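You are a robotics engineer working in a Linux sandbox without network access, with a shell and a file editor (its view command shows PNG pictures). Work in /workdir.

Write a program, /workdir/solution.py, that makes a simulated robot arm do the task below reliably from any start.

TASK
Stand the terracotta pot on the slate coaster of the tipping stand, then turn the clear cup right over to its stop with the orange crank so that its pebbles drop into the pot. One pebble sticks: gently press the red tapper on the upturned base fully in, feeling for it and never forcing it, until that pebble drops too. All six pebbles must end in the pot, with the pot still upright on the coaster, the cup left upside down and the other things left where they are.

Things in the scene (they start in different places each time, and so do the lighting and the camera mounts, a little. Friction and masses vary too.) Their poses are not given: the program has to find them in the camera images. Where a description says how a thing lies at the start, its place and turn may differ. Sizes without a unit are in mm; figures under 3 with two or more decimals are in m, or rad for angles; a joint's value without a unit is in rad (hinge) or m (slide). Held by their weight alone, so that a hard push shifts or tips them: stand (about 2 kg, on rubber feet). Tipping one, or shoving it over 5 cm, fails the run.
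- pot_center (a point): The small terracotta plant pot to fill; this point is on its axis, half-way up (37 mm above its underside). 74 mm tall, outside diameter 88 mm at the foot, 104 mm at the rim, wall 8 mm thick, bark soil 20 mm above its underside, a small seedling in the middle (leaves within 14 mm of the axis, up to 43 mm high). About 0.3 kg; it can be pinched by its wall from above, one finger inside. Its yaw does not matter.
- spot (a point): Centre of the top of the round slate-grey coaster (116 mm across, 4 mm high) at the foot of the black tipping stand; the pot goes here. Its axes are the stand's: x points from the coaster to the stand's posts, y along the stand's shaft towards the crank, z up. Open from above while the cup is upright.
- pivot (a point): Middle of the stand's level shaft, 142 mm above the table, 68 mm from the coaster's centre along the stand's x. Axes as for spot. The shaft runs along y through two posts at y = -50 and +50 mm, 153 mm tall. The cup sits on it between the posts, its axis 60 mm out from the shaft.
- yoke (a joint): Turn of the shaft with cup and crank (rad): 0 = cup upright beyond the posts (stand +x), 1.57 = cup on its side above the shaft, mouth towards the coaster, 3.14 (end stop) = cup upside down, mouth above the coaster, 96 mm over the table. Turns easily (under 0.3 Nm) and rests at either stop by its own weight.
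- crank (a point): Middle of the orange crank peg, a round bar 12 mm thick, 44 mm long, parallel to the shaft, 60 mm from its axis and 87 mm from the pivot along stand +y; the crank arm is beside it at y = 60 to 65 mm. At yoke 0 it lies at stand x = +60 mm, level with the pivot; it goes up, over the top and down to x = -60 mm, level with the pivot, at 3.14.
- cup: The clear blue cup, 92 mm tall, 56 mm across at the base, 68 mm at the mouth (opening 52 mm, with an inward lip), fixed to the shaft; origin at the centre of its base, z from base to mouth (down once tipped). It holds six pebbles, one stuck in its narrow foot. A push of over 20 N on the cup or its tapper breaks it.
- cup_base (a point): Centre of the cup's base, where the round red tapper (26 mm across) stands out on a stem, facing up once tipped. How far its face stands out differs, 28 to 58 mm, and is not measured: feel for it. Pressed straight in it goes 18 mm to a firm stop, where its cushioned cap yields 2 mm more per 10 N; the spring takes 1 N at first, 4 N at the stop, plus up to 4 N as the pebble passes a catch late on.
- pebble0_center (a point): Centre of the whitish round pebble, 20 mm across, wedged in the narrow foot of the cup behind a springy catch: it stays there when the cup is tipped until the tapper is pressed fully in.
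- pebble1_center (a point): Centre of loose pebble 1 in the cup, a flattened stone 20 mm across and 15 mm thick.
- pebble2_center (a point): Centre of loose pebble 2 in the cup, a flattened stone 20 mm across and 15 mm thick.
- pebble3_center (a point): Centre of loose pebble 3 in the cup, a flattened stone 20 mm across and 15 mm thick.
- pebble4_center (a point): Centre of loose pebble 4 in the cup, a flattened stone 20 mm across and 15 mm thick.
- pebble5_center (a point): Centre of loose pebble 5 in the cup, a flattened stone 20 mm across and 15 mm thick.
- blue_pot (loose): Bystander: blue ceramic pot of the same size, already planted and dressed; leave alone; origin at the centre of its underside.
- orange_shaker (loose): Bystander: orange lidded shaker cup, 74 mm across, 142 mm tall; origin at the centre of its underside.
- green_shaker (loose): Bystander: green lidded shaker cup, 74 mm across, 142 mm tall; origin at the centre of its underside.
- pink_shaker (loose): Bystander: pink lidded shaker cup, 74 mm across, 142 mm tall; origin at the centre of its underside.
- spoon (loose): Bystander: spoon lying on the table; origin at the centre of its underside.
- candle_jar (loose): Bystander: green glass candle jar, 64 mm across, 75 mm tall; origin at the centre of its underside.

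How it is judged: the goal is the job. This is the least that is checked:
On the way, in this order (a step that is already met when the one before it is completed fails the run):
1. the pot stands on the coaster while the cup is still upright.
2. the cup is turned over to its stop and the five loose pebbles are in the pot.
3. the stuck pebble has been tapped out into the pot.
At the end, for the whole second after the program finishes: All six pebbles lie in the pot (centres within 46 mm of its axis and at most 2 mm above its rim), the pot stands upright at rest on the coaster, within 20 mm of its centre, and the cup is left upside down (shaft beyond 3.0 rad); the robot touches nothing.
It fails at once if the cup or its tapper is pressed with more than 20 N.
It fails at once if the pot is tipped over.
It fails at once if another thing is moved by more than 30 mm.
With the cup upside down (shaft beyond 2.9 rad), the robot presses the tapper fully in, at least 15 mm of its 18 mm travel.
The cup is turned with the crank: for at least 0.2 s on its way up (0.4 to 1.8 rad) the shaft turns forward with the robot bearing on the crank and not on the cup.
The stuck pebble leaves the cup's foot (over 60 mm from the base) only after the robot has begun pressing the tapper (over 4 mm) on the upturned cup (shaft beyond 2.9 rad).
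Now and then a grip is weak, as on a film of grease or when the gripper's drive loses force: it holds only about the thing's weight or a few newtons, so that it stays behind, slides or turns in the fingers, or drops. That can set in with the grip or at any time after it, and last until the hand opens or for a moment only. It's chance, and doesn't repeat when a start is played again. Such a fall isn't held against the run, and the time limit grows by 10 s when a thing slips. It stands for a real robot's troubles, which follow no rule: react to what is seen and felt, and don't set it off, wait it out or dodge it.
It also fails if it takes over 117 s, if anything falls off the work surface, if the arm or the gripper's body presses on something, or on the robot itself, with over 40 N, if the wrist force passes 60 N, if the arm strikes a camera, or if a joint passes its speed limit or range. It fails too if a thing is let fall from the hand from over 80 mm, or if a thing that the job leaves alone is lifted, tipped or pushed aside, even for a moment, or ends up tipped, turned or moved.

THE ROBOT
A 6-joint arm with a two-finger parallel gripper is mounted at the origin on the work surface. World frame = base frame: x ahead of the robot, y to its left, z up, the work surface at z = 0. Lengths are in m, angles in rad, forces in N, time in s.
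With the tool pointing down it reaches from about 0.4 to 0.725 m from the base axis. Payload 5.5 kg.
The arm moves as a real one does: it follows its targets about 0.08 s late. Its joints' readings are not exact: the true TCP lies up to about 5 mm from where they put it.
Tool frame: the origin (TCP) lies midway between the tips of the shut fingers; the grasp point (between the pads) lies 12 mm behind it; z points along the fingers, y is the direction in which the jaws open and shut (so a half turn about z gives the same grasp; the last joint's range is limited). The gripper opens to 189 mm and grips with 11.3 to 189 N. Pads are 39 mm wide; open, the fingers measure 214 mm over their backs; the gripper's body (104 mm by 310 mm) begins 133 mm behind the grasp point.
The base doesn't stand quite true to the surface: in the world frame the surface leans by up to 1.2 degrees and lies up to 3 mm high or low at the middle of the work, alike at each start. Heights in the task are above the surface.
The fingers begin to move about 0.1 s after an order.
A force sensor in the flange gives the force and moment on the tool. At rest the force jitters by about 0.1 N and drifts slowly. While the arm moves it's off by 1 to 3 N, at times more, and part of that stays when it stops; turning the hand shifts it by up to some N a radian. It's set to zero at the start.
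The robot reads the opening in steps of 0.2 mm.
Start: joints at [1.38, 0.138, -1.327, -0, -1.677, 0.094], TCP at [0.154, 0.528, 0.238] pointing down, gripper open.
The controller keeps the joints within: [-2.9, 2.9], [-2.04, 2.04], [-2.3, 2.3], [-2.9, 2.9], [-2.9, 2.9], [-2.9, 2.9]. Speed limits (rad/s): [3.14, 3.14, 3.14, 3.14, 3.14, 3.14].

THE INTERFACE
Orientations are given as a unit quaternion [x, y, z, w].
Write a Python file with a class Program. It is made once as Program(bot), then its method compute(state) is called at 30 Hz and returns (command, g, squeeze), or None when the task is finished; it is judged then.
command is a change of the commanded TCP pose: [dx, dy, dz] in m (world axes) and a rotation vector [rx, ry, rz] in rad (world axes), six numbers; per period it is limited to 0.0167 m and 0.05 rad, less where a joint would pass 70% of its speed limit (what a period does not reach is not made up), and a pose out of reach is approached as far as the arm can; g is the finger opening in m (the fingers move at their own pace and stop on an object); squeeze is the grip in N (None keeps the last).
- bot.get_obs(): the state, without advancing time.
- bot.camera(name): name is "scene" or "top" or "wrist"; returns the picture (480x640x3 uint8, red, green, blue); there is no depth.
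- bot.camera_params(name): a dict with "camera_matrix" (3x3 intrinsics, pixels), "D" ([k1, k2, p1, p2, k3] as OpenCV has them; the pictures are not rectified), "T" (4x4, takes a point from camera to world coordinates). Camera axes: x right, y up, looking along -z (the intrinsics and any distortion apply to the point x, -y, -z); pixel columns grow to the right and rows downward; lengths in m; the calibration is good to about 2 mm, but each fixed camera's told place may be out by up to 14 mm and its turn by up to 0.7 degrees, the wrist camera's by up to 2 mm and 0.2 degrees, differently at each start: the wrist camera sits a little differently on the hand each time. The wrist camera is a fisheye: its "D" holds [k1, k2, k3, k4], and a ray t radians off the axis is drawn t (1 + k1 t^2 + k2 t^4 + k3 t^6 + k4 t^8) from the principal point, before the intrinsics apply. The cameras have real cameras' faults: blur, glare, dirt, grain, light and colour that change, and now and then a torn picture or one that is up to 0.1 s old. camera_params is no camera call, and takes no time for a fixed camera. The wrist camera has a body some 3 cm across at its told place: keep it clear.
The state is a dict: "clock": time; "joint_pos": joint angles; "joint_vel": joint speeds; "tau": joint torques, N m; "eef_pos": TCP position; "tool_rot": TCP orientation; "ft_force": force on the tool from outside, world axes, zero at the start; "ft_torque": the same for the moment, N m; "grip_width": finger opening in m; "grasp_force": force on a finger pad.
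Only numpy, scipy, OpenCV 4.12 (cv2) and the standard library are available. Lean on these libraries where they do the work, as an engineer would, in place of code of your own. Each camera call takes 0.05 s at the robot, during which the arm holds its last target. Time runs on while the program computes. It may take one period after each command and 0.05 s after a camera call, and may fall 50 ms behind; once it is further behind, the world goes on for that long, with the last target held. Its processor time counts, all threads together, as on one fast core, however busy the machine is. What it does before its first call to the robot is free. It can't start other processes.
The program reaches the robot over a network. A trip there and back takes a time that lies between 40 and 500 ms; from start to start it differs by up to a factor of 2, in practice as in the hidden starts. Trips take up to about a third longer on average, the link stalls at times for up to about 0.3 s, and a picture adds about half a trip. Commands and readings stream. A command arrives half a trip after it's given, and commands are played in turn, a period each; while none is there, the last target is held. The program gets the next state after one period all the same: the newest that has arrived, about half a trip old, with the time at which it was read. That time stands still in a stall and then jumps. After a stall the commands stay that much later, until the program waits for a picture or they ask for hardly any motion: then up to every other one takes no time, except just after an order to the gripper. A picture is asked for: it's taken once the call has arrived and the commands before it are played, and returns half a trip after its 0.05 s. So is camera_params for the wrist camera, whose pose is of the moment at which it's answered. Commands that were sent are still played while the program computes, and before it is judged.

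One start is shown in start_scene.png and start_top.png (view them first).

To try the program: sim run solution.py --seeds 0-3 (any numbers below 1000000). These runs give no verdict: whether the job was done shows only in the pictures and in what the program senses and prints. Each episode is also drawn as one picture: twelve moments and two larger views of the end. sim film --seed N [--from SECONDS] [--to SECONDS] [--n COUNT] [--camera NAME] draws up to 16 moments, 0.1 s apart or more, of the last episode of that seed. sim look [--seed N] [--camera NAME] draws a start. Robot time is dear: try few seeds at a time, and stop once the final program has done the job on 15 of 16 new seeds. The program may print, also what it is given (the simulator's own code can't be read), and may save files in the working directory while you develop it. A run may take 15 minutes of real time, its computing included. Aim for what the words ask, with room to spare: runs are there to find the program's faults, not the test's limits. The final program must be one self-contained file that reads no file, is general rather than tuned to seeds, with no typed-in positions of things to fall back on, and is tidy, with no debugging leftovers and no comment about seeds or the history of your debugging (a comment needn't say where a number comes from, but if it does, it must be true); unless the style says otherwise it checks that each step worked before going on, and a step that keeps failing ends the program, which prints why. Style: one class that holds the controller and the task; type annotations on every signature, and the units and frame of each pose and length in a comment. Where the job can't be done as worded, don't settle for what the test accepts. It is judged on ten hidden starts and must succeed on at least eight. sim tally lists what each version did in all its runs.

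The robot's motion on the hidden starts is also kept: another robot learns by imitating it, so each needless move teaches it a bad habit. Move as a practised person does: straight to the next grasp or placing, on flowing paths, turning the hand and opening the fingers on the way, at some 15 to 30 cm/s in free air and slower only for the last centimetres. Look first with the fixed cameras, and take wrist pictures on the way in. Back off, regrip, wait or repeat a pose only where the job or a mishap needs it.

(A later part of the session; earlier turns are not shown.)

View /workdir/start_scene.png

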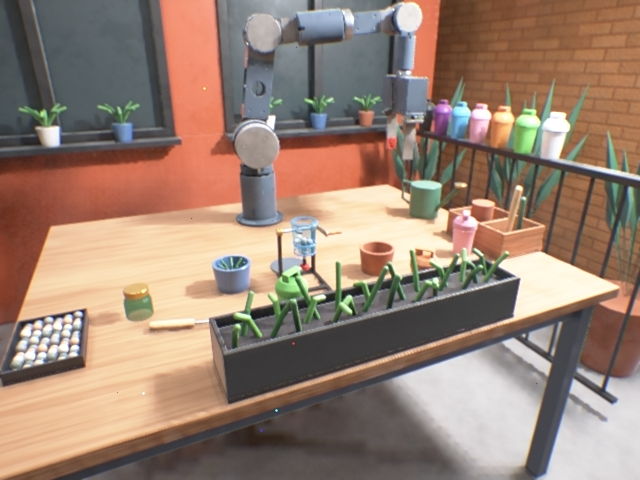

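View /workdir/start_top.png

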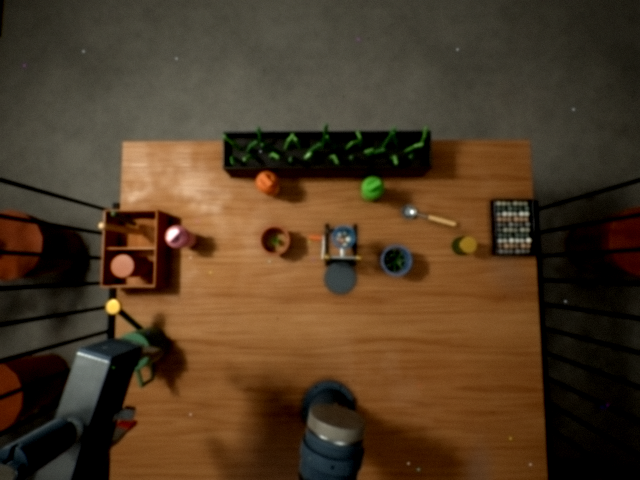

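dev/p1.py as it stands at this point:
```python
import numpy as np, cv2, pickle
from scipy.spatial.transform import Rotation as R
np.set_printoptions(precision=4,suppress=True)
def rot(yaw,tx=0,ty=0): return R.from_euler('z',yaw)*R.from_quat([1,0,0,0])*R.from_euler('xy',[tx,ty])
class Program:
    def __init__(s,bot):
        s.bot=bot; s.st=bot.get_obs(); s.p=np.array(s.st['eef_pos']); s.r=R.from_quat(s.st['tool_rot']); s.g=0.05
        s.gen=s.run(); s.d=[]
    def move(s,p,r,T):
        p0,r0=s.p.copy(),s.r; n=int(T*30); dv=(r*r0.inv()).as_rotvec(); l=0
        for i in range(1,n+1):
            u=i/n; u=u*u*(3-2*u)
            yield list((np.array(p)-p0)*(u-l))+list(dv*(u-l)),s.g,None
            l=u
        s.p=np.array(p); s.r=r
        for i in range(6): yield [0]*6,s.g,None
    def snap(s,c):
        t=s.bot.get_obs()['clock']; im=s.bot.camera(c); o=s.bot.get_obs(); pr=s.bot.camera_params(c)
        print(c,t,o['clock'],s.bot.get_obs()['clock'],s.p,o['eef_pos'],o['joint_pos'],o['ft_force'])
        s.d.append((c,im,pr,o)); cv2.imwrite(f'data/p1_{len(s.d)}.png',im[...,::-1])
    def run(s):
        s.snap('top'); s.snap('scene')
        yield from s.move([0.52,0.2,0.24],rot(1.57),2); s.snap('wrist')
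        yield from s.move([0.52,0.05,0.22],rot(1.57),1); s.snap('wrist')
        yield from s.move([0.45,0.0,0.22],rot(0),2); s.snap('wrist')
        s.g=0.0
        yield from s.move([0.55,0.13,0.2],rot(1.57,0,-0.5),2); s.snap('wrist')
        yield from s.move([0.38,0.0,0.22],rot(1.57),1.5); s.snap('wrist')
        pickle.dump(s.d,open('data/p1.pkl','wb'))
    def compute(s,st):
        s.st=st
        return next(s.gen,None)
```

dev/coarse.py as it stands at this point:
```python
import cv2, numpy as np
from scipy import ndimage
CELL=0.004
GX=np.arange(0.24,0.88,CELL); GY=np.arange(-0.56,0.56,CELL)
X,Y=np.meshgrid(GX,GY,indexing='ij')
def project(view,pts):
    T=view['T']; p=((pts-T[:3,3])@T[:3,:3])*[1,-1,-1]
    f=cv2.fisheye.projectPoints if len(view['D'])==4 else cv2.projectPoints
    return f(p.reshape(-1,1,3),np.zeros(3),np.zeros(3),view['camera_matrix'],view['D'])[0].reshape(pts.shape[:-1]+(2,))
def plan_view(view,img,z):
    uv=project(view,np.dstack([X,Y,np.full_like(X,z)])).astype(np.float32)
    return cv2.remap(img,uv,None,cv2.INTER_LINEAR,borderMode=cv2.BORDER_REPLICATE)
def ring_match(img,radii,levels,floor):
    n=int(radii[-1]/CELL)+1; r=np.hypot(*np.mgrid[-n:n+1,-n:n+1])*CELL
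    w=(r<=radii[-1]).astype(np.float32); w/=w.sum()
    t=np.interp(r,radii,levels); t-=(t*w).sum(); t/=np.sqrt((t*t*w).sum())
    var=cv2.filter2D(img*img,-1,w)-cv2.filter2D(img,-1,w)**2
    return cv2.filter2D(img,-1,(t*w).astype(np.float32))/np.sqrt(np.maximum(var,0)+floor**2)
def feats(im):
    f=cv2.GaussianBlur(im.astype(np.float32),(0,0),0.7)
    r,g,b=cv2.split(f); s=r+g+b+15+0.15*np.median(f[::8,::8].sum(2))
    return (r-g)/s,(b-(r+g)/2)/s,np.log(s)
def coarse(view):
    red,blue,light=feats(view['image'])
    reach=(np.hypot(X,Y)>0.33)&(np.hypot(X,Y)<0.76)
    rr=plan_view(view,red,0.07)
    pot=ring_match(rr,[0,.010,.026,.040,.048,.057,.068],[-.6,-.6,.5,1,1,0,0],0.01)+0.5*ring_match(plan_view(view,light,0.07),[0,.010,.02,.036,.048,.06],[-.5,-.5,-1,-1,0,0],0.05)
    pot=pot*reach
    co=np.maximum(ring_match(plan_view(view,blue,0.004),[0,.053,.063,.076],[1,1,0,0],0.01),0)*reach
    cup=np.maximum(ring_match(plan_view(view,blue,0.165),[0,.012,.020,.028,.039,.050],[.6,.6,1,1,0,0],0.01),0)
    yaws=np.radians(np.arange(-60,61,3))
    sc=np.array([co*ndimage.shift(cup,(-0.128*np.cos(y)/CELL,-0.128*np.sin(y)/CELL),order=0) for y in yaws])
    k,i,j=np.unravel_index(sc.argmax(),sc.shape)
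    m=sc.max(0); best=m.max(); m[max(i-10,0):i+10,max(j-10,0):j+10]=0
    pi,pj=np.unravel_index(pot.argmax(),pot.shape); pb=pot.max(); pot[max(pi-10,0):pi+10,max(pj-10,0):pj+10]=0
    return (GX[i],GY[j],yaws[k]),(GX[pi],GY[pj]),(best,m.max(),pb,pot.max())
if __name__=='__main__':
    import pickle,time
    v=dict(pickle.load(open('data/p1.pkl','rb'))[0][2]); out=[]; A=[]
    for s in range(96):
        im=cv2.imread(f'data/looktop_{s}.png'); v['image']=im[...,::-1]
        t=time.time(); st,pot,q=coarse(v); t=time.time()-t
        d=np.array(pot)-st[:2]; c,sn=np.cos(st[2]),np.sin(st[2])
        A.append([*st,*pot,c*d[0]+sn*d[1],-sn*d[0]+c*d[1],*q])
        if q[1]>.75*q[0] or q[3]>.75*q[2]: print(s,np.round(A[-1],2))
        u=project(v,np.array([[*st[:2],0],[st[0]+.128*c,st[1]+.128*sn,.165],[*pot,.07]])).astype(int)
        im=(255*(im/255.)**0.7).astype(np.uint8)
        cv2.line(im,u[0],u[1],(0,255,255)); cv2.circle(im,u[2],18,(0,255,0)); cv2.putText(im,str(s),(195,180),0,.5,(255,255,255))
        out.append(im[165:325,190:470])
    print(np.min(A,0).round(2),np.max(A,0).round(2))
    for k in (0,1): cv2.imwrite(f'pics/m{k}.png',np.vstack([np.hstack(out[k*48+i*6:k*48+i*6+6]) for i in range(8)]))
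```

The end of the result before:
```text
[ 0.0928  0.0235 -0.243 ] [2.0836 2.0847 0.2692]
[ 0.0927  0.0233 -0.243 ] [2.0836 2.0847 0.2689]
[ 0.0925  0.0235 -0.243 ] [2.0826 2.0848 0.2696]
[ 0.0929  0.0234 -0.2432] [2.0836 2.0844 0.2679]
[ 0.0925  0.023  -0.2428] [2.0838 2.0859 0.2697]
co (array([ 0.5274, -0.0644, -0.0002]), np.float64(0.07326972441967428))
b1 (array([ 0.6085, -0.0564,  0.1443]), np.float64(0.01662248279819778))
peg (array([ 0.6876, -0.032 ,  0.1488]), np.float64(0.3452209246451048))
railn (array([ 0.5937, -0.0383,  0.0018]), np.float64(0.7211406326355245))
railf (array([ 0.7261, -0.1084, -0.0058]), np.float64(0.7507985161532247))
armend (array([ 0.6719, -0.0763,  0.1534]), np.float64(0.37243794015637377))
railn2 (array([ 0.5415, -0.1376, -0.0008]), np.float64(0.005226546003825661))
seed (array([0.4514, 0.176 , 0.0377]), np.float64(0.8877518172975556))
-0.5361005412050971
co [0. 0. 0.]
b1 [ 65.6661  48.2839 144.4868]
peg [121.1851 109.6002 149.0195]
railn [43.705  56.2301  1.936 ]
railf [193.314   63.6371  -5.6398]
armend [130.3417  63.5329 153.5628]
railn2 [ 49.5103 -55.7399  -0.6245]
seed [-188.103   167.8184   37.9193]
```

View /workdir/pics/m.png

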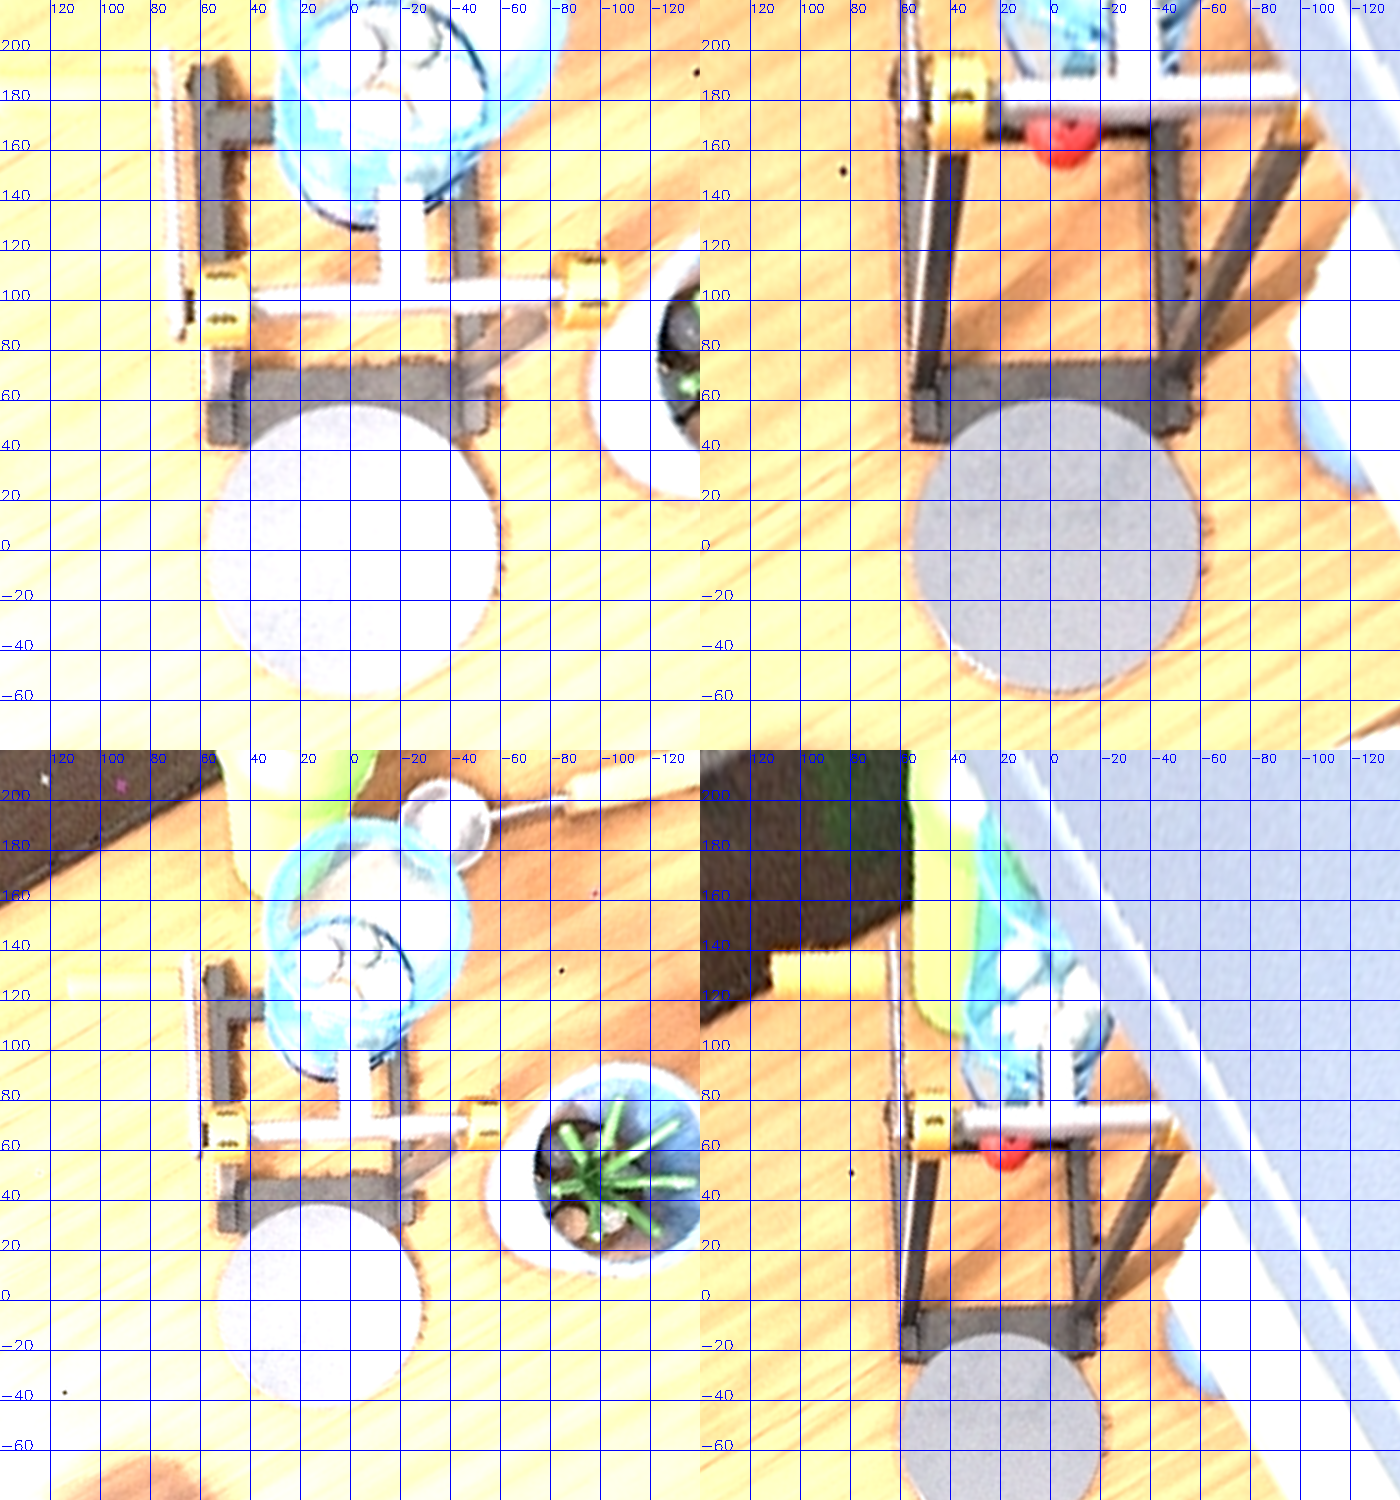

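```bash
cd /workdir; cat > dev/percep.py <<'E'
"""Stand the pot on the coaster, crank the cup over it and tap the stuck pebble out.

Lengths are in m, angles in rad, forces in N and times in s. A "pose" is a 4x4 matrix
from a thing's own frame to the world (robot base) frame.
Stand frame: origin on the table under the coaster's centre, x towards the posts,
y towards the crank, z up. Pot frame: origin at the centre of its underside, z up.
Tool frame: origin at the TCP, z along the fingers, y across the jaws.
"""
from collections.abc import Callable, Generator, Sequence
from typing import Any

import cv2
import numpy as np
from scipy import ndimage
from scipy.interpolate import BSpline
from scipy.optimize import minimize
from scipy.spatial.transform import Rotation

cv2.setNumThreads(1)

Array = np.ndarray
View = dict[str, Any]  # a picture, its camera's parameters and what is derived from them
Model = Callable[[Array], Array]  # eye (m, thing's frame) -> outline rows [point, tangent]
Command = tuple[Array, float, float]
Steps = Generator[Command, None, Any]

EX, EY, EZ = np.eye(3)

# The stand (m, stand frame).
COASTER_RADIUS = 0.058
COASTER_TOP = 0.004
PIVOT = np.array([0.068, 0.0, 0.142])
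CRANK_RADIUS = 0.060
CUP_HALF_HEIGHT = 0.046

# The pot (m, pot frame).
POT_HEIGHT = 0.074
POT_RIM_RADIUS = 0.052
POT_FOOT_RADIUS = 0.044
POT_WALL = 0.008

# Plan-view grid for the overhead search (m, world frame).
CELL = 0.004
GRID = np.dstack(np.meshgrid(np.arange(0.24, 0.90, CELL), np.arange(-0.60, 0.60, CELL),
                             indexing="ij"))
EDGE_BINS = 12  # edge directions per half turn


# ---------------------------------------------------------------- geometry

def make_pose(position: Sequence[float], turn: Sequence[float] = (0, 0, 0)) -> Array:
    """Pose from a position (m) and a rotation vector (rad), both in the parent frame."""
    pose = np.eye(4)
    pose[:3, :3] = Rotation.from_rotvec(turn).as_matrix()
    pose[:3, 3] = position
    return pose


def apply(pose: Array, points: Array | Sequence[float]) -> Array:
    """Points (m) taken from the pose's own frame to its parent frame."""
    return np.asarray(points) @ pose[:3, :3].T + pose[:3, 3]


def unit(vectors: Array) -> Array:
    return vectors / np.maximum(np.linalg.norm(vectors, axis=-1, keepdims=True), 1e-12)


def crank_point(yoke: float, y: float) -> Array:
    """Point (m, stand frame) on the crank peg's axis, y (m) along the shaft, at yoke (rad)."""
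    return PIVOT + [CRANK_RADIUS * np.cos(yoke), y, CRANK_RADIUS * np.sin(yoke)]


def project(view: View, points: Array) -> Array:
    """Pixels (column, row) of points (m, world frame)."""
    local = apply(np.linalg.inv(view["T"]), points) * [1, -1, -1]
    lens = cv2.fisheye.projectPoints if len(view["D"]) == 4 else cv2.projectPoints
    pixels = lens(local.reshape(-1, 1, 3), np.zeros(3), np.zeros(3),
                  view["camera_matrix"], view["D"])[0]
    return pixels.reshape(*points.shape[:-1], 2)


# ---------------------------------------------------------------- outline models
# All lengths here are in m, in the frame of the thing that is modelled.

def circle(centre: Array, radius: float, count: int) -> Array:
    """Outline rows of a level circle."""
    angle = np.linspace(0, 2 * np.pi, count, endpoint=False)
    out = np.c_[np.cos(angle), np.sin(angle), 0 * angle]
    return np.c_[centre + radius * out, np.cross(EZ, out)]


def rod(eye: Array, start: Sequence[float], end: Sequence[float], radii: Sequence[float],
        count: int) -> Array:
    """Outline rows of a round bar with the given radii at its two ends."""
    axis = unit(np.subtract(end, start))
    side = unit(np.cross(axis, start - eye))
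    rows = []
    for sign in (1, -1):
        a, b = start + sign * radii[0] * side, end + sign * radii[1] * side
        rows.append(np.c_[np.linspace(a, b, count), np.tile(unit(b - a), (count, 1))])
    return np.vstack(rows)


def beam(eye: Array, start: Sequence[float], end: Sequence[float], half: Sequence[float],
         count: int) -> Array:
    """Outline rows of an axis-aligned square bar with the given half widths in x, y and z."""
    axis = unit(np.subtract(end, start))
    corner = np.sign(np.cross(axis, start - eye)) * half
    line = np.linspace(start, end, count)
    return np.c_[np.vstack([line + corner, line - corner]), np.tile(axis, (2 * count, 1))]


def unhidden(rows: Array, eye: Array, centres: Array, radius: float) -> Array:
    """The rows that none of the balls at these centres hides from the eye."""
    ray = rows[:, :3] - eye
    along = unit(ray) @ (centres - eye).T
    miss = np.sum((centres - eye) ** 2, axis=1) - along ** 2
    nearer = along < np.linalg.norm(ray, axis=1, keepdims=True)
    return rows[~np.any((miss < radius ** 2) & nearer, axis=1)]


def pot_model(eye: Array) -> Array:
    top = POT_HEIGHT * EZ
    return np.vstack([circle(top, POT_RIM_RADIUS, 72), circle(top, POT_RIM_RADIUS - POT_WALL, 60)])


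def yoke_model(eye: Array, yoke: float) -> Array:
    """The cup and the crank, at either stop (yoke 0 or pi)."""
    centre = crank_point(yoke, 0)
    mouth = centre + CUP_HALF_HEIGHT * np.cos(yoke) * EZ
    base = 2 * centre - mouth
    ends = [circle(mouth, 0.034, 40), circle(mouth, 0.026, 20)] if yoke < 1 else [
        circle(base, 0.028, 40)]
    return np.vstack([
        *ends,
        rod(eye, crank_point(yoke, 0.068), crank_point(yoke, 0.107), (0.006, 0.006), 14),
        beam(eye, PIVOT + 0.0625 * EY, crank_point(yoke, 0.0625), (0, 0.0025, 0.008), 12)])


def stand_model(eye: Array, yoke: float = 0.0, with_pot: bool = False) -> Array:
    fixed = [circle(COASTER_TOP * EZ, COASTER_RADIUS, 64),
             rod(eye, PIVOT - 0.040 * EY, PIVOT + 0.040 * EY, (0.005, 0.005), 20),
             beam(eye, (0.170, -0.04, 0.002), (0.170, 0.04, 0.002), (0.007, 0, 0.002), 8)]
    for y in (-0.050, 0.050):
        fixed += [beam(eye, (0.080, y, 0.003), (0.190, y, 0.003), (0, 0.006, 0.003), 14),
                  beam(eye, (0.068, y, 0.020), (0.068, y, 0.120), (0.005, 0.005, 0), 8),
                  rod(eye, PIVOT + (y - 0.005) * EY, PIVOT + (y + 0.005) * EY, (0.011, 0.011), 4)]
    rows = unhidden(np.vstack(fixed), eye, crank_point(yoke, 0) + np.outer((-0.03, 0, 0.03), EZ),
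                    0.034)
    if with_pot:
        rows = unhidden(rows, eye, np.outer((0.045, 0.075), EZ), POT_RIM_RADIUS)
    return np.vstack([rows, yoke_model(eye, yoke)])


def behind_hand(view: View, points: Array) -> Array:
    """Which points (m, world frame) the fingers or the gripper's body hide from the wrist camera."""
    to_tool = np.linalg.inv(view["tool"])
    eye = apply(to_tool, view["T"][:3, 3])
    ray = apply(to_tool, points) - eye
    hidden = eye[0] + ray[:, 0] * (-0.145 - eye[2]) / ray[:, 2] < 0.039
    for back in np.linspace(0, 0.14, 15):  # m behind the fingertips
        x, y = (eye[:2] + ray[:, :2] * (-back - eye[2]) / ray[:, 2:]).T
        out = np.abs(y) - view["opening"] / 2
        hidden |= (np.abs(x) < 0.022) & (out > -0.002) & (out < min(0.015 + 0.3 * back, 0.04))
    return hidden


# ---------------------------------------------------------------- finding things

def colour_planes(image: Array) -> Array:
    """Redness, blueness and log brightness; little changed by the exposure."""
    r, g, b = cv2.split(cv2.GaussianBlur(image.astype(np.float32), (0, 0), 0.7))
    total = r + g + b
    total += 15 + 0.15 * np.median(total[::8, ::8])
    return cv2.merge([(r - g) / total, (b - (r + g) / 2) / total, np.log(total)])


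def edge_maps(planes: Array) -> Array:
    """Edge evidence (0 to 1) as [direction of the edge's normal, row, column]."""
    planes = planes * np.float32([5, 3, 1])
    dx, dy = (cv2.Sobel(planes, -1, *order, scale=0.125) for order in ((1, 0), (0, 1)))
    xx, xy, yy = (cv2.transform(p, np.ones((1, 3))) for p in (dx * dx, dx * dy, dy * dy))
    size = np.sqrt(xx + yy)
    knee = 2.5 * np.median(size[::4, ::4]) + cv2.blur(size, (15, 15))
    gain = 1 / ((size + knee) * (size + 1e-6) + 1e-9)
    cos2, sin2 = (xx - yy) * gain, 2 * xy * gain
    turns = np.linspace(0, 2 * np.pi, EDGE_BINS, endpoint=False)
    return np.array([np.maximum(cv2.addWeighted(cos2, np.cos(t), sin2, np.sin(t), 0), 0) ** 1
                     for t in turns])


def make_view(image: Array, params: dict[str, Array], **hand: Any) -> View:
    planes = colour_planes(image)
    return {**params, **hand, "image": image, "planes": planes, "edges": edge_maps(planes)}


def outline(view: View, model: Model, pose: Array) -> tuple[Array, Array, Array]:
    """The visible outline: pixels, edge-direction bins, and pixels per unit change of pose.

    A change of pose is a shift (m) and a turn (rad) about the thing's origin, in world axes.
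    """
    rows = model(apply(np.linalg.inv(pose), view["T"][:3, 3]))
    points, tangents = apply(pose, rows[:, :3]), rows[:, 3:] @ pose[:3, :3].T
    step = 1e-4
    pixels, *moved = project(view, points + np.vstack([np.zeros(3), step * np.eye(3)])[:, None])
    slope = (np.dstack(moved) - pixels[..., None]) / step
    along = np.einsum("nij,nj->ni", slope, tangents)
    bins = np.round(np.arctan2(along[:, 0], -along[:, 1]) / np.pi * EDGE_BINS).astype(int)
    jacobian = np.dstack([slope, np.cross((points - pose[:3, 3])[:, None], slope)])
    seen = np.all((pixels > 4) & (pixels < np.array(view["image"].shape[1::-1]) - 5), axis=1)
    if "tool" in view:
        seen &= ~behind_hand(view, points)
    return pixels[seen], bins[seen] % EDGE_BINS, jacobian[seen]


def changed(pose: Array, change: Array) -> Array:
    result = make_pose(pose[:3, 3] + change[:3], change[3:])
    result[:3, :3] = result[:3, :3] @ pose[:3, :3]
    return result


def search(view: View, model: Model, pose: Array, span: float, step: float,
           turn: float = 0.0) -> tuple[Array, float]:
    """Best outline match within span (m) and turn (rad) of pose: its pose and score."""
    pixels, bins, jacobian = outline(view, model, pose)
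    if len(pixels) < 30:
        return pose, 0.0
    shifts = np.arange(-round(span / step), round(span / step) + 1) * step
    yaws = np.arange(-round(turn / 0.035), round(turn / 0.035) + 1) * 0.035
    changes = np.stack(np.meshgrid(shifts, shifts, 0, 0, 0, yaws), axis=-1).reshape(-1, 6)
    _, height, width = view["edges"].shape
    u, v = (np.clip(pixels[:, i] + 0.5 + changes @ jacobian[:, i].T, 0, size - 1).astype(int)
            for i, size in enumerate((width, height)))
    scores = view["edges"].ravel()[(bins * height + v) * width + u].mean(axis=1)
    return changed(pose, changes[scores.argmax()]), float(scores.max())


def refine(view: View, model: Model, pose: Array, spread: Sequence[float]) -> tuple[Array, float]:
    """Sub-pixel outline match: pose and score. spread is how far pose may be out (m, rad)."""
    pixels, bins, jacobian = outline(view, model, pose)
    if len(pixels) < 30:
        return pose, 0.0
    jacobian = jacobian * spread

    def cost(change: Array, maps: Array) -> tuple[float, Array]:
        u, v = (pixels + jacobian @ change).T
        here, left, right, up, down = (
            ndimage.map_coordinates(maps, [bins, v + dv, u + du], order=1)
            for du, dv in ((0, 0), (-0.5, 0), (0.5, 0), (0, -0.5), (0, 0.5)))
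        slope = (right - left) @ jacobian[:, 0] + (down - up) @ jacobian[:, 1]
        return 0.15 * change @ change - here.sum(), 0.3 * change - slope

    change = np.zeros(6)
    for blur in (1.5, 0.6):  # pixels
        maps = np.array([cv2.GaussianBlur(m, (0, 0), blur) for m in view["edges"]])
        fit = minimize(cost, change, args=(maps,), jac=True, method="L-BFGS-B",
                       options={"maxfun": 40})
        change = fit.x
    return changed(pose, change * spread), float(-fit.fun / len(pixels))


def plan_view(view: View, height: float) -> Array:
    """The colour planes resampled on GRID, at a height (m) above the table."""
    nodes = GRID[::5, ::5] + 2 * CELL
    pixels = project(view, np.dstack([nodes, np.full(nodes.shape[:2], height)]))
    pixels = cv2.resize(pixels.astype(np.float32), None, fx=5, fy=5)[:len(GRID), :GRID.shape[1]]
    return cv2.remap(view["planes"], pixels, None, cv2.INTER_LINEAR,
                     borderMode=cv2.BORDER_REPLICATE)


def ring_match(plane: Array, radii: Sequence[float], levels: Sequence[float],
               noise: float = 0.01) -> Array:
    """Normalised correlation of a plan view with a round pattern: levels at radii (m)."""
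    cells = int(radii[-1] / CELL) + 1
    radius = np.hypot(*np.mgrid[-cells:cells + 1, -cells:cells + 1]) * CELL
    window = (radius <= radii[-1]) / np.sum(radius <= radii[-1])
    pattern = np.interp(radius, radii, levels)
    pattern -= np.sum(pattern * window)
    pattern /= np.sqrt(np.sum(pattern ** 2 * window))
    variance = cv2.filter2D(plane ** 2, -1, window) - cv2.filter2D(plane, -1, window) ** 2
    return cv2.filter2D(plane, -1, pattern * window) / np.sqrt(np.maximum(variance, 0) + noise ** 2)


def peaks(score: Array, count: int) -> list[tuple[int, int]]:
    """The GRID cells of the highest local maxima."""
    cells = np.argwhere((score == ndimage.maximum_filter(score, 13)) & (score > 0))
    return sorted(map(tuple, cells), key=lambda cell: -score[cell])[:count]


def in_reach() -> Array:
    return np.abs(np.linalg.norm(GRID, axis=2) - 0.54) < 0.19


def find_pot(view: View) -> tuple[Array, float]:
    """Pose and score of the best red ring with a dark inside and a pot's outline."""
    red, _, light = cv2.split(plan_view(view, 0.07))
    colour = ring_match(red, (0, 0.010, 0.026, 0.040, 0.048, 0.057, 0.068),
                        (-0.6, -0.6, 0.5, 1, 1, 0, 0))
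    colour += 0.3 * ring_match(light, (0, 0.010, 0.020, 0.036, 0.048, 0.060),
                               (-0.5, -0.5, -1, -1, 0, 0), 0.05)
    found = []
    for cell in peaks(colour * in_reach(), 8):
        pose, score = search(view, pot_model, make_pose([*GRID[cell], 0]), 0.012, 0.002)
        found.append((pose, score * colour[cell]))
    return sorted(found, key=lambda item: -item[1])


def find_stand(view: View) -> tuple[Array, float]:
    """Pose and score of the best grey disc with a blue cup beyond it and the stand's outline."""
    coaster = ring_match(plan_view(view, COASTER_TOP)[..., 1], (0, 0.053, 0.063, 0.076),
                         (1, 1, 0, 0)).clip(0) * in_reach()
    cup = ring_match(plan_view(view, 0.165)[..., 1], (0, 0.012, 0.020, 0.028, 0.039, 0.050),
                     (0.6, 0.6, 1, 1, 0, 0)).clip(0)
    yaws = np.arange(-1.2, 1.2, 0.05)
    to_cup = crank_point(0, 0)[0] / CELL * np.c_[np.cos(yaws), np.sin(yaws)]
    found = []
    for cell in peaks(coaster, 6):
        cups = ndimage.map_coordinates(cup, (cell + to_cup).T, order=1)
        tops = np.flatnonzero((cups == ndimage.maximum_filter(cups, 9)) & (cups > 0.15))
        for k in tops:
            pose, score = search(view, stand_model, make_pose([*GRID[cell], 0], yaws[k] * EZ),
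                                 0.009, 0.003, 0.14)
            found.append((pose, score * np.sqrt(coaster[cell] * cups[k])))
    return sorted(found, key=lambda item: -item[1])
E
cat > dev/t_top.py <<'E'
import sys; sys.path.insert(0,'dev')
from percep import *
import pickle,time
P=pickle.load(open('data/p1.pkl','rb'))[0][2]; out=[]; A=[]
for s in range(96):
    im=cv2.imread(f'data/looktop_{s}.png')
    t=time.process_time(); v=make_view(im[...,::-1],P); t1=time.process_time()-t; po=find_pot(v); st=find_stand(v); t=time.process_time()-t
    q=[st[0][1],st[1][1] if len(st)>1 else 0,po[0][1],po[1][1]]; A.append([*q,t1,t,*apply(np.linalg.inv(st[0][0]),po[0][0][:3,3])[:2]])
    if q[1]>.65*q[0] or q[3]>.65*q[2]: print(s,np.round(A[-1],2),po[1][0][:2,3])
    im=(255*(im/255.)**0.7).astype(np.uint8)
    for m,p in ((pot_model,po[0][0]),(stand_model,st[0][0])):
        for u in outline(v,m,p)[0]: im[round(u[1]),round(u[0])]=(0,255,0)
    cv2.putText(im,str(s),(195,180),0,.5,(255,255,255)); out.append(im[165:325,190:470])
print(np.min(A,0).round(2),np.max(A,0).round(2))
for k in (0,1): cv2.imwrite(f'pics/m{k}.png',np.vstack([np.hstack(out[k*48+i*6:k*48+i*6+6]) for i in range(8)]))
E
OMP_NUM_THREADS=1 python3 dev/t_top.py
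```

View /workdir/pics/m0.png

```text
13 [ 0.14  0.09  0.29  0.11  0.02  0.1  -0.05  0.28] [0.468 0.23 ]
27 [0.2  0.14 0.3  0.19 0.02 0.09 0.01 0.37] [0.496 0.26 ]
47 [ 0.2   0.09  0.31  0.21  0.02  0.08  0.11 -0.22] [0.238 0.498]
50 [ 0.19  0.13  0.33  0.19  0.02  0.09 -0.04 -0.26] [0.448 0.142]
51 [ 0.2   0.11  0.24  0.16  0.02  0.09 -0.18 -0.19] [0.472 0.13 ]
54 [ 0.21  0.1   0.28  0.25  0.02  0.09 -0.26  0.32] [0.384 0.156]
60 [ 0.15  0.11  0.36  0.17  0.02  0.08 -0.05  0.27] [0.378 0.092]
61 [ 0.24  0.11  0.35  0.23  0.02  0.1  -0.03  0.43] [0.542 0.31 ]
66 [0.2  0.09 0.42 0.31 0.02 0.1  0.06 0.33] [0.498 0.202]
67 [ 0.22  0.06  0.16  0.12  0.02  0.08 -0.04  0.42] [0.288 0.554]
68 [ 0.15  0.11  0.4   0.22  0.02  0.08 -0.15  0.17] [0.474 0.526]
69 [ 0.19  0.15  0.27  0.19  0.02  0.1  -0.27 -0.24] [ 0.308 -0.31 ]
72 [ 0.13  0.13  0.35  0.07  0.02  0.09 -0.05 -0.24] [ 0.664 -0.28 ]
79 [ 0.21  0.15  0.39  0.12  0.02  0.09 -0.06  0.21] [0.228 0.564]
81 [0.2  0.13 0.38 0.16 0.02 0.09 0.03 0.29] [0.522 0.108]
85 [ 0.14  0.13  0.35  0.08  0.02  0.1   0.13 -0.29] [0.512 0.522]
88 [0.14 0.13 0.4  0.12 0.02 0.1  0.01 0.19] [0.444 0.51 ]
[ 0.13  0.04  0.16  0.07  0.02  0.08 -0.27 -0.48] [0.25 0.15 0.42 0.31 0.05 0.14 0.23 0.43]
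```

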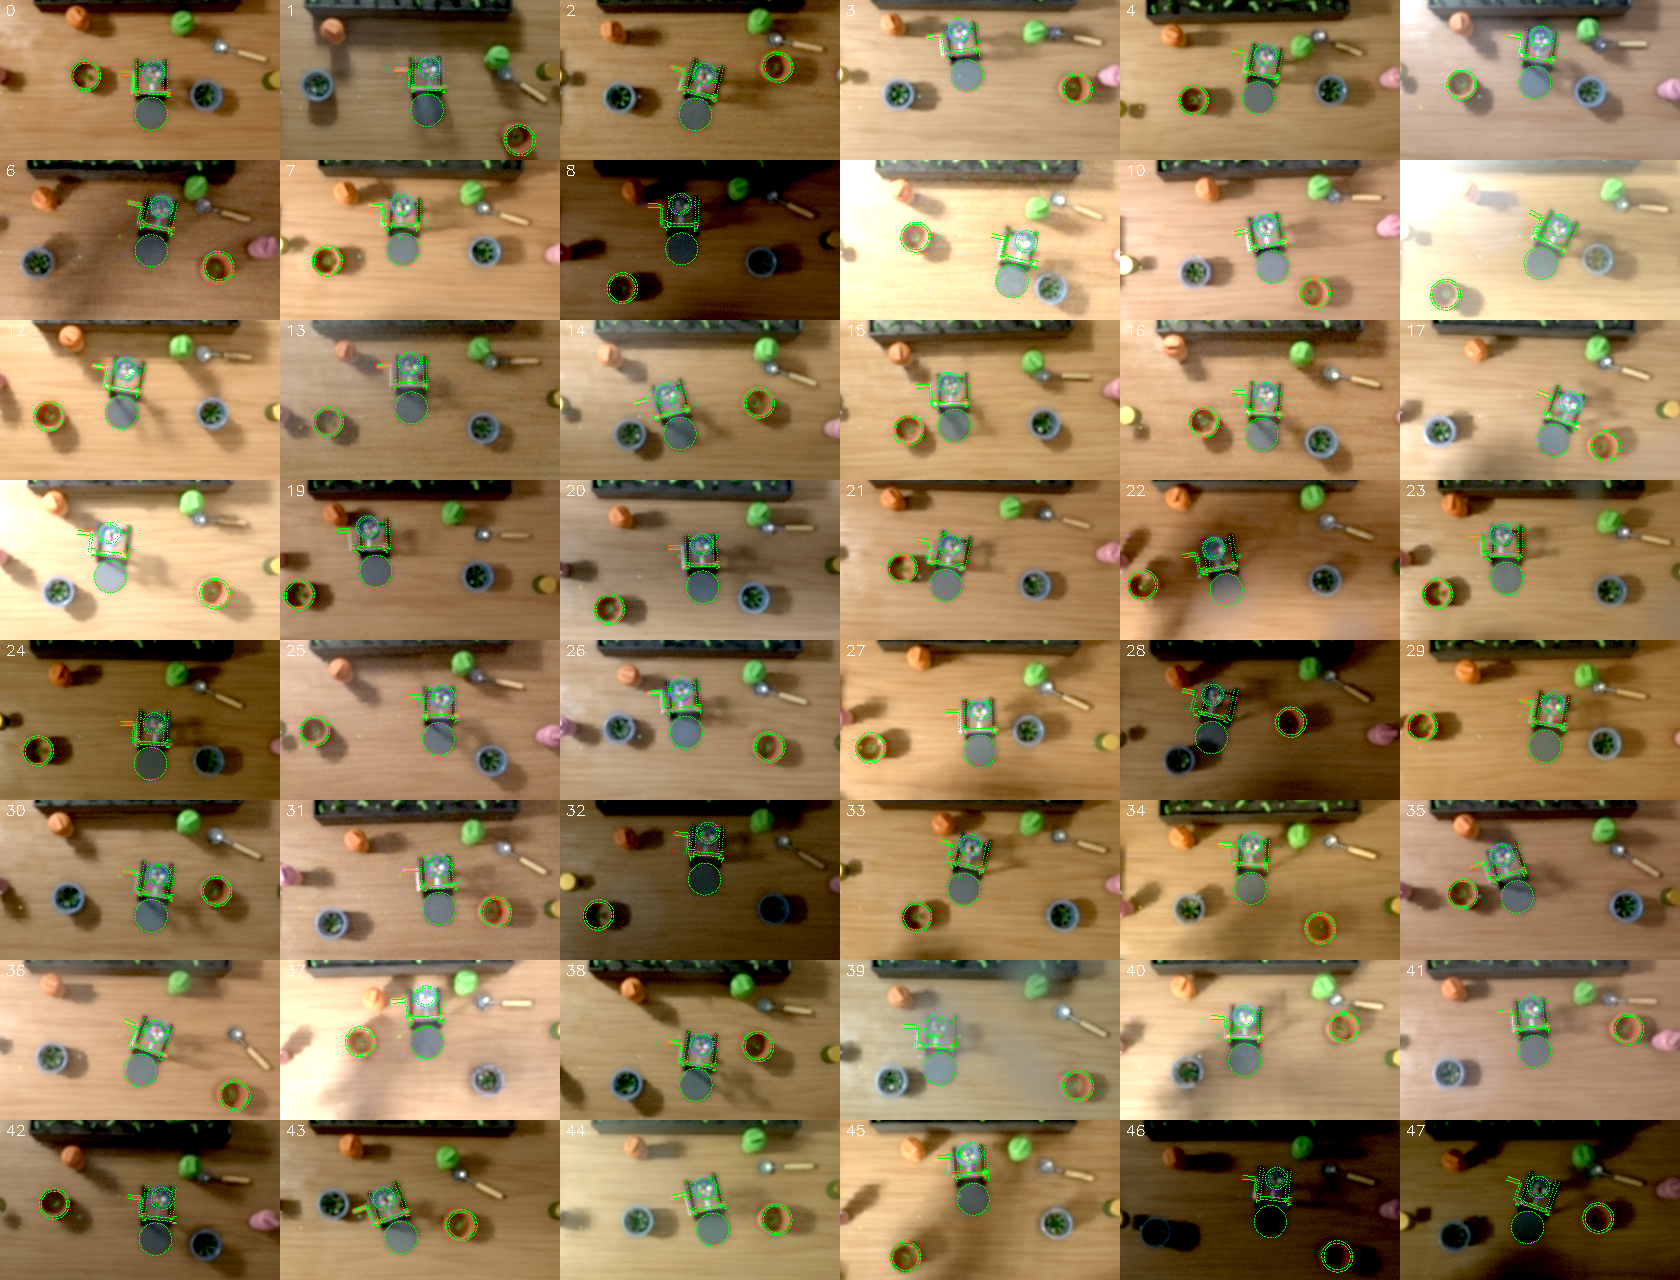

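```bash
cd /workdir; cat > dev/ctrl.py <<'E'


# ---------------------------------------------------------------- paths

def curve(controls: Sequence[Array]) -> Array:
    """Points (m) along a smooth curve from the first control point to the last."""
    degree = min(3, len(controls) - 1)
    knots = np.r_[[0] * degree, np.linspace(0, 1, len(controls) - degree + 1), [1] * degree]
    return BSpline(knots, np.array(controls), degree)(np.linspace(0, 1, 200))


def distances(path: Array) -> Array:
    """Length (m) along the path to each of its points."""
    return np.r_[0, np.cumsum(np.linalg.norm(np.diff(path, axis=0), axis=1) + 1e-9)]


def schedule(path: Array, limit: Array) -> Array:
    """Length (m) along the path after each period, from rest to rest, within limit (m/s)."""
    length = distances(path)
    heading = unit(np.gradient(path, axis=0))
    bend = np.linalg.norm(np.gradient(heading, length, axis=0), axis=1)
    squared = np.minimum(limit ** 2, ACCELERATION / (bend + 1e-6))
    squared[[0, -1]] = 0
    reach = 2 * ACCELERATION * np.abs(length[:, None] - length)
    speed = np.sqrt(np.min(squared + reach, axis=1))
    times = np.r_[0, np.cumsum(2 * np.diff(length) / (speed[1:] + speed[:-1]))]
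    ticks = np.arange(-1, times[-1] / PERIOD + 3) * PERIOD
    return ndimage.uniform_filter1d(np.interp(ticks, times, length), 5, mode="nearest")


def hand_down(yaw: float, lean: float = 0.0) -> Rotation:
    """Tool pointing down, its x axis at yaw (rad), leaning by lean (rad) towards tool +y."""
    return Rotation.from_euler("ZX", [yaw, np.pi + lean])


def yaw_of(pose: Array) -> float:
    return float(np.arctan2(pose[1, 0], pose[0, 0]))


# ---------------------------------------------------------------- the program

class Program:
    """The task is one generator that yields a command for each period."""

    def __init__(self, bot: Any) -> None:
        self.bot = bot
        self.state = bot.get_obs()
        self.position = np.array(self.state["eef_pos"])  # commanded TCP (m, world frame)
        self.rotation = Rotation.from_quat(self.state["tool_rot"])  # commanded tool to world
        self.opening = float(self.state["grip_width"])  # commanded (m)
        self.squeeze = POT_GRIP  # commanded (N)
        self.forces: deque[Array] = deque(maxlen=5)  # latest wrist forces (N, world axes)
        self.mount = np.eye(4)  # wrist camera to tool frame
        self.stand = np.eye(4)  # pose of the stand
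        self.pot = np.eye(4)  # pose of the pot
        self.steps = self.task()

    def compute(self, state: dict[str, Any]) -> Command | None:
        self.state = state
        self.forces.append(np.array(state["ft_force"]))
        try:
            return next(self.steps, None)
        except RuntimeError as reason:
            print(f"Stopped: {reason}")
            return None

    # ------------------------------------------------------------ controller

    def command(self, position: Array, rotation: Rotation) -> Command:
        """One period's command towards a TCP position (m) and orientation, world frame."""
        change = np.r_[position - self.position, (rotation * self.rotation.inv()).as_rotvec()]
        self.position, self.rotation = np.array(position), rotation
        return change, self.opening, self.squeeze

    def hold(self, duration: float) -> Steps:
        for _ in range(round(duration / PERIOD)):
            yield self.command(self.position, self.rotation)

    def follow(self, path: Array, rotation: Rotation | None = None, turn: Span = (0, 1),
               speed: float | Array = TRAVEL_SPEED, landing: float = 0.0,
               trouble: Callable[[], bool] = bool) -> Steps:
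        """Run along path (m, world frame); return False if trouble() cut the move short.

        The hand turns to rotation over the share turn of the way. The last landing (m) is slow.
        """
        length = distances(path)
        start = self.rotation
        swing = np.zeros(3) if rotation is None else (rotation * start.inv()).as_rotvec()
        share = np.clip((length / length[-1] - turn[0]) / (turn[1] - turn[0]), 0, 1)
        turned = 0.5 * share + 0.25 * (1 - np.cos(np.pi * share))
        turn_rate = np.gradient(turned, length) * np.linalg.norm(swing)  # rad/m
        limit = np.minimum(speed, TURN_SPEED / (turn_rate + 1e-6))
        limit = np.where(length > length[-1] - landing, np.minimum(limit, LANDING_SPEED), limit)
        for done in schedule(path, limit):
            if trouble():
                return False
            yield self.command(np.array([np.interp(done, length, axis) for axis in path.T]),
                               Rotation.from_rotvec(np.interp(done, length, turned) * swing) * start)
        return True

    def force(self) -> Array:
        """Wrist force (N, world axes) over the last few readings."""
        return np.mean(self.forces, axis=0)

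    def lag(self) -> float:
        """How far (m) the newest reading is behind the commanded position."""
        return float(np.linalg.norm(self.position - self.state["eef_pos"]))

    def wait_for(self, done: Callable[[], bool], timeout: float) -> Steps:
        """Hold still until done(); return whether that came within timeout (s)."""
        for _ in range(round(timeout / PERIOD)):
            if done():
                return True
            yield self.command(self.position, self.rotation)
        return done()

    def grip(self, squeeze: float, widths: Span) -> Steps:
        """Shut the fingers; return whether they hold something within widths (m)."""
        self.opening, self.squeeze = 0.0, squeeze
        yield from self.wait_for(lambda: self.state["grip_width"] < widths[0] or (
            self.state["grip_width"] < widths[1] and self.state["grasp_force"] > 0.6 * squeeze), 1.5)
        return widths[0] < self.state["grip_width"] < widths[1]

    def release(self, opening: float) -> Steps:
        """Open to opening (m). Commands are played in turn, so a short hold is enough."""
        self.opening = opening
        yield from self.hold(0.2)

    def feel_down(self, floor: float, threshold: float, lead: Callable[[float], float],
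                  speed: float) -> Steps:
        """Lower the TCP until it meets threshold (N) or reaches the height floor (m, world)."""
        zero = self.force()[2]
        while True:
            push = self.state["ft_force"][2] - zero
            height = self.state["eef_pos"][2]
            if push > threshold:
                return True
            if height < floor + 0.0005:
                return False
            target = np.clip(max(height - lead(push), floor), self.position[2] - speed * PERIOD, self.position[2])
            yield self.command(np.r_[self.position[:2], target], self.rotation)

    # ------------------------------------------------------------ looking

    def tool_pose(self) -> Array:
        """Measured pose of the tool."""
        return make_pose(self.state["eef_pos"],
                         Rotation.from_quat(self.state["tool_rot"]).as_rotvec())

    def look(self) -> Steps:
        """Let the arm come to rest and return a wrist view."""
        yield from self.hold(0.17)
        image = self.bot.camera("wrist")
        self.state = self.bot.get_obs()
        tool = self.tool_pose()
        return make_view(image, {**self.lens, "T": tool @ self.mount}, tool=tool,
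                         opening=self.state["grip_width"])

    def on_stand(self, point: Array | Sequence[float]) -> Array:
        """A point (m) taken from the stand frame to the world frame."""
        return apply(self.stand, point)

    # ------------------------------------------------------------ task

    def task(self) -> Steps:
        self.lens = self.bot.camera_params("wrist")
        self.mount = np.linalg.inv(self.tool_pose()) @ self.lens["T"]
        top = make_view(self.bot.camera("top"), self.bot.camera_params("top"))
        self.pot, self.stand = find_pot(top)[0][0], find_stand(top)[0][0]
        print("top", self.pot[:3, 3], self.stand[:3, 3], yaw_of(self.stand))
        self.opening = POT_OPENING
        # look
        to_stand = (self.on_stand(PIVOT) - self.pot[:3, 3]) * [1, 1, 0]
        ahead = unit(np.cross(to_stand, EZ)) * np.sign(to_stand[1])
        goal = self.pot[:3, 3] - 0.06 * ahead + 0.25 * to_stand * (to_stand[1] > 0) + 0.215 * EZ
        middle = unit((goal + self.position) * [1, 1, 0]) * 0.58 + 0.25 * EZ
        yield from self.follow(curve([self.position, middle, goal]), hand_down(np.arctan2(ahead[1], ahead[0])))
        view = yield from self.look()
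        pot, score = search(view, pot_model, self.pot, 0.04, 0.002)
        shift = pot[:3, 3] - self.pot[:3, 3]
        self.pot, score = refine(view, pot_model, pot, [0.01, 0.01, 0.004, 0, 0, 0])
        stand, score2 = search(view, stand_model, changed(self.stand, np.r_[shift, 0, 0, 0]), 0.018, 0.003, 0.1)
        self.stand, score2 = refine(view, stand_model, stand, [0.01, 0.01, 0.004, 0.005, 0.005, 0.05])
        print("wrist", self.pot[:3, 3], score, self.stand[:3, 3], yaw_of(self.stand), score2)
        # grasp
        yaw = yaw_of(self.stand) - np.pi / 2
        rotation = hand_down(yaw, POT_LEAN)
        grasp = self.stand[:3, :3] @ POT_GRASP
        goal = self.pot[:3, 3] + grasp
        back = -rotation.apply(EZ)
        self.mark("descend")
        yield from self.follow(curve([self.position, goal + 0.12 * back, goal + 0.06 * back, goal]), rotation, (0, 0.8), landing=0.008)
        self.mark("grip")
        ok = yield from self.grip(POT_GRIP, (0.005, 0.02))
        self.mark(f"carry {ok}")
        start = apply(np.linalg.inv(self.stand), self.pot[:3, 3])
        up = 0.045 * EZ
        via = np.array([-0.03, np.sign(start[1]) * 0.11, 0.045])
        controls = [start, start + 0.6 * up, start + up, via, up, 0.6 * up, (COASTER_TOP + 0.005) * EZ]
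        yield from self.follow(self.on_stand(curve(controls)) + grasp, speed=0.22, landing=0.006)
        self.mark("feel")
        ok = yield from self.feel_down(self.position[2] - 0.014, 3.0, lambda f: 0.004, 0.015)
        self.mark(f"release {ok}")
        yield from self.release(POT_OPENING)
        hover = crank_point(0, PEG_GRASP_Y) + 0.045 * EZ
        yield from self.follow(curve([self.position, self.position + 0.06 * back, self.on_stand([-0.04, 0.06, 0.17]), self.on_stand([0.03, 0.10, 0.195]), self.on_stand(hover)]), hand_down(yaw), (0.2, 1))
        view = yield from self.look()
        model = partial(stand_model, with_pot=True)
        stand, score2 = search(view, model, self.stand, 0.012, 0.0015, 0.07)
        self.stand, score2 = refine(view, model, stand, [0.01, 0.01, 0.005, 0.01, 0.01, 0.05])
        pot, score = search(view, pot_model, make_pose(self.on_stand(COASTER_TOP * EZ)), 0.03, 0.002)
        print("crank", self.stand[:3, 3], Rotation.from_matrix(self.stand[:3, :3]).as_euler("ZYX"), score2, apply(np.linalg.inv(self.stand), pot[:3, 3]), score)
        rotation = hand_down(yaw_of(self.stand) - np.pi / 2)
        goal = self.on_stand(crank_point(0, PEG_GRASP_Y)) - 0.013 * EZ
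        yield from self.follow(curve([self.position, goal + 0.03 * EZ, goal]), rotation, landing=0.005)
        self.mark("grip peg")
        ok = yield from self.grip(PEG_GRIP, (0.009, 0.016))
        yield from self.hold(0.3)
        self.mark(f"turn {ok}")
        arc = self.on_stand([crank_point(a, PEG_GRASP_Y) for a in np.linspace(0, np.pi - 0.02, 200)])
        yield from self.follow(arc - arc[0] + self.position, speed=np.interp(np.linspace(0, np.pi, 200), [1.5, 2.0], [0.12, 0.06]), landing=0.006)
        self.mark("turned")
        yield from self.hold(0.3)
        yield from self.release(0.034)
        yield from self.follow(curve([self.position, self.position + 0.06 * EZ]))
        view = yield from self.look()
        model = partial(stand_model, yoke=np.pi, with_pot=True)
        stand, score2 = search(view, model, self.stand, 0.012, 0.0015, 0.07)
        self.stand, score2 = refine(view, model, stand, [0.01, 0.01, 0.003, 0.005, 0.005, 0.05])
        print("turned", self.stand[:3, 3], Rotation.from_matrix(self.stand[:3, :3]).as_euler("ZYX"), score2)
        self.opening = 0.0
        base = self.on_stand(crank_point(np.pi, 0) + CUP_HALF_HEIGHT * EZ)
        yield from self.follow(curve([self.position, np.r_[self.position[:2], base[2] + 0.08], base + 0.09 * EZ, base + 0.08 * EZ, base + 0.048 * EZ]), landing=0.018)
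        self.mark(f"press {base}")
        ok = yield from self.feel_down(base[2], 11.0, lambda f: (14 - f) / 5000, 0.02)
        self.mark(f"pressed {ok}")
        yield from self.hold(0.4)
        yield from self.follow(curve([self.position, base + 0.09 * EZ]))
        yield from self.look()
E
cat > dev/consts.py <<'E'
from collections import deque
from functools import partial
Span = tuple[float, float]
PERIOD=1/30; ACCELERATION=0.8; TRAVEL_SPEED=0.28; LANDING_SPEED=0.04; TURN_SPEED=1.3
POT_GRIP=22.0; PEG_GRIP=14.0; POT_OPENING=0.036; POT_LEAN=0.108; POT_GRASP=np.array([-0.0452,0,0.048]); PEG_GRASP_Y=0.093
E
cat > dev/log.py <<'E'

import pickle as _pk, hashlib as _hl
np.set_printoptions(precision=4,suppress=True,linewidth=160)
_Base=Program
class _Bot:
    def __init__(s,b): s.b=b
    def __getattr__(s,k): return getattr(s.b,k)
_views=[]; _mv=make_view
def make_view(image,params,**hand):
    v=_mv(image,params,**hand); _views.append((image,params,hand)); return v
class Program(_Base):
    def __init__(s,bot):
        _views.clear(); s.rows=[]; s.marks=[]; super().__init__(bot)
    def mark(s,m):
        s.marks.append((s.state['clock'],m)); print(f"{s.state['clock']:.2f} {m}")
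    def compute(s,st):
        c=super().compute(st)
        s.rows.append(np.r_[st['clock'],st['eef_pos'],s.position,st['ft_force'],st['ft_torque'],st['grip_width'],st['grasp_force'],st['joint_pos']])
        if c is None:
            import os
            n=len([f for f in os.listdir('data') if f.startswith('run')])
            name=f"data/run{n:03d}_{_hl.md5(_views[0][0].tobytes()).hexdigest()[:3]}.pkl"
            _pk.dump(dict(views=_views,rows=np.array(s.rows),marks=s.marks,stand=s.stand),open(name,'wb')); print(name)
        return c
E
cat > dev/plot.py <<'E'
import sys,pickle,cv2,numpy as np
d=pickle.load(open(sys.argv[1],'rb')); r=d['rows']; t0=float(sys.argv[2]) if len(sys.argv)>2 else 0; t1=float(sys.argv[3]) if len(sys.argv)>3 else r[-1,0]
r=r[(r[:,0]>=t0)&(r[:,0]<=t1)]; Rm=d['stand'][:3,:3]; W,H=1500,230
pan=[('F stand xyz',r[:,7:10]@Rm),('M',r[:,10:13]@Rm),('width mm',np.minimum(r[:,13:14],.04)*1000),('grasp',r[:,14:15]),('z mm',r[:,[3,6]]*1000)]
out=[]
for n,y in pan:
    im=np.full((H,W,3),255,np.uint8); lo,hi=y.min(),y.max()+1e-6
    X=lambda t:(50+(t-t0)/(t1-t0)*(W-60)); Y=lambda v:H-10-(v-lo)/(hi-lo)*(H-20)
    for v in np.linspace(lo,hi,6): cv2.line(im,(50,int(Y(v))),(W,int(Y(v))),(220,)*3); cv2.putText(im,f'{v:.2f}',(0,int(Y(v))+4),0,.4,(0,0,0))
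    for t in range(int(t0)+1,int(t1)+1): cv2.line(im,(int(X(t)),0),(int(X(t)),H),(220,)*3); cv2.putText(im,str(t),(int(X(t)),H-2),0,.4,(0,0,0))
    for t,m in d['marks']: cv2.line(im,(int(X(t)),0),(int(X(t)),H),(200,150,255)); cv2.putText(im,m[:9],(int(X(t)),24),0,.35,(0,0,0))
    for k in range(y.shape[1]): cv2.polylines(im,[np.c_[X(r[:,0]),Y(y[:,k])].astype(np.int32)],False,[(0,0,220),(0,160,0),(220,0,0)][k],1,cv2.LINE_AA)
    cv2.putText(im,n,(60,12),0,.5,(0,0,0)); out.append(im)
cv2.imwrite('pics/plot.png',np.vstack(out))
E
cat dev/percep.py dev/consts.py dev/ctrl.py dev/log.py > dev/try.py
python3 -c "
import sys; sys.path.insert(0,'dev')
exec(open('dev/try.py').read())
print(hand_down(-np.pi/2,0.108).as_matrix())"
```

```text
[[ 0.     -0.9942  0.1078]
 [-1.     -0.      0.    ]
 [-0.     -0.1078 -0.9942]]
```

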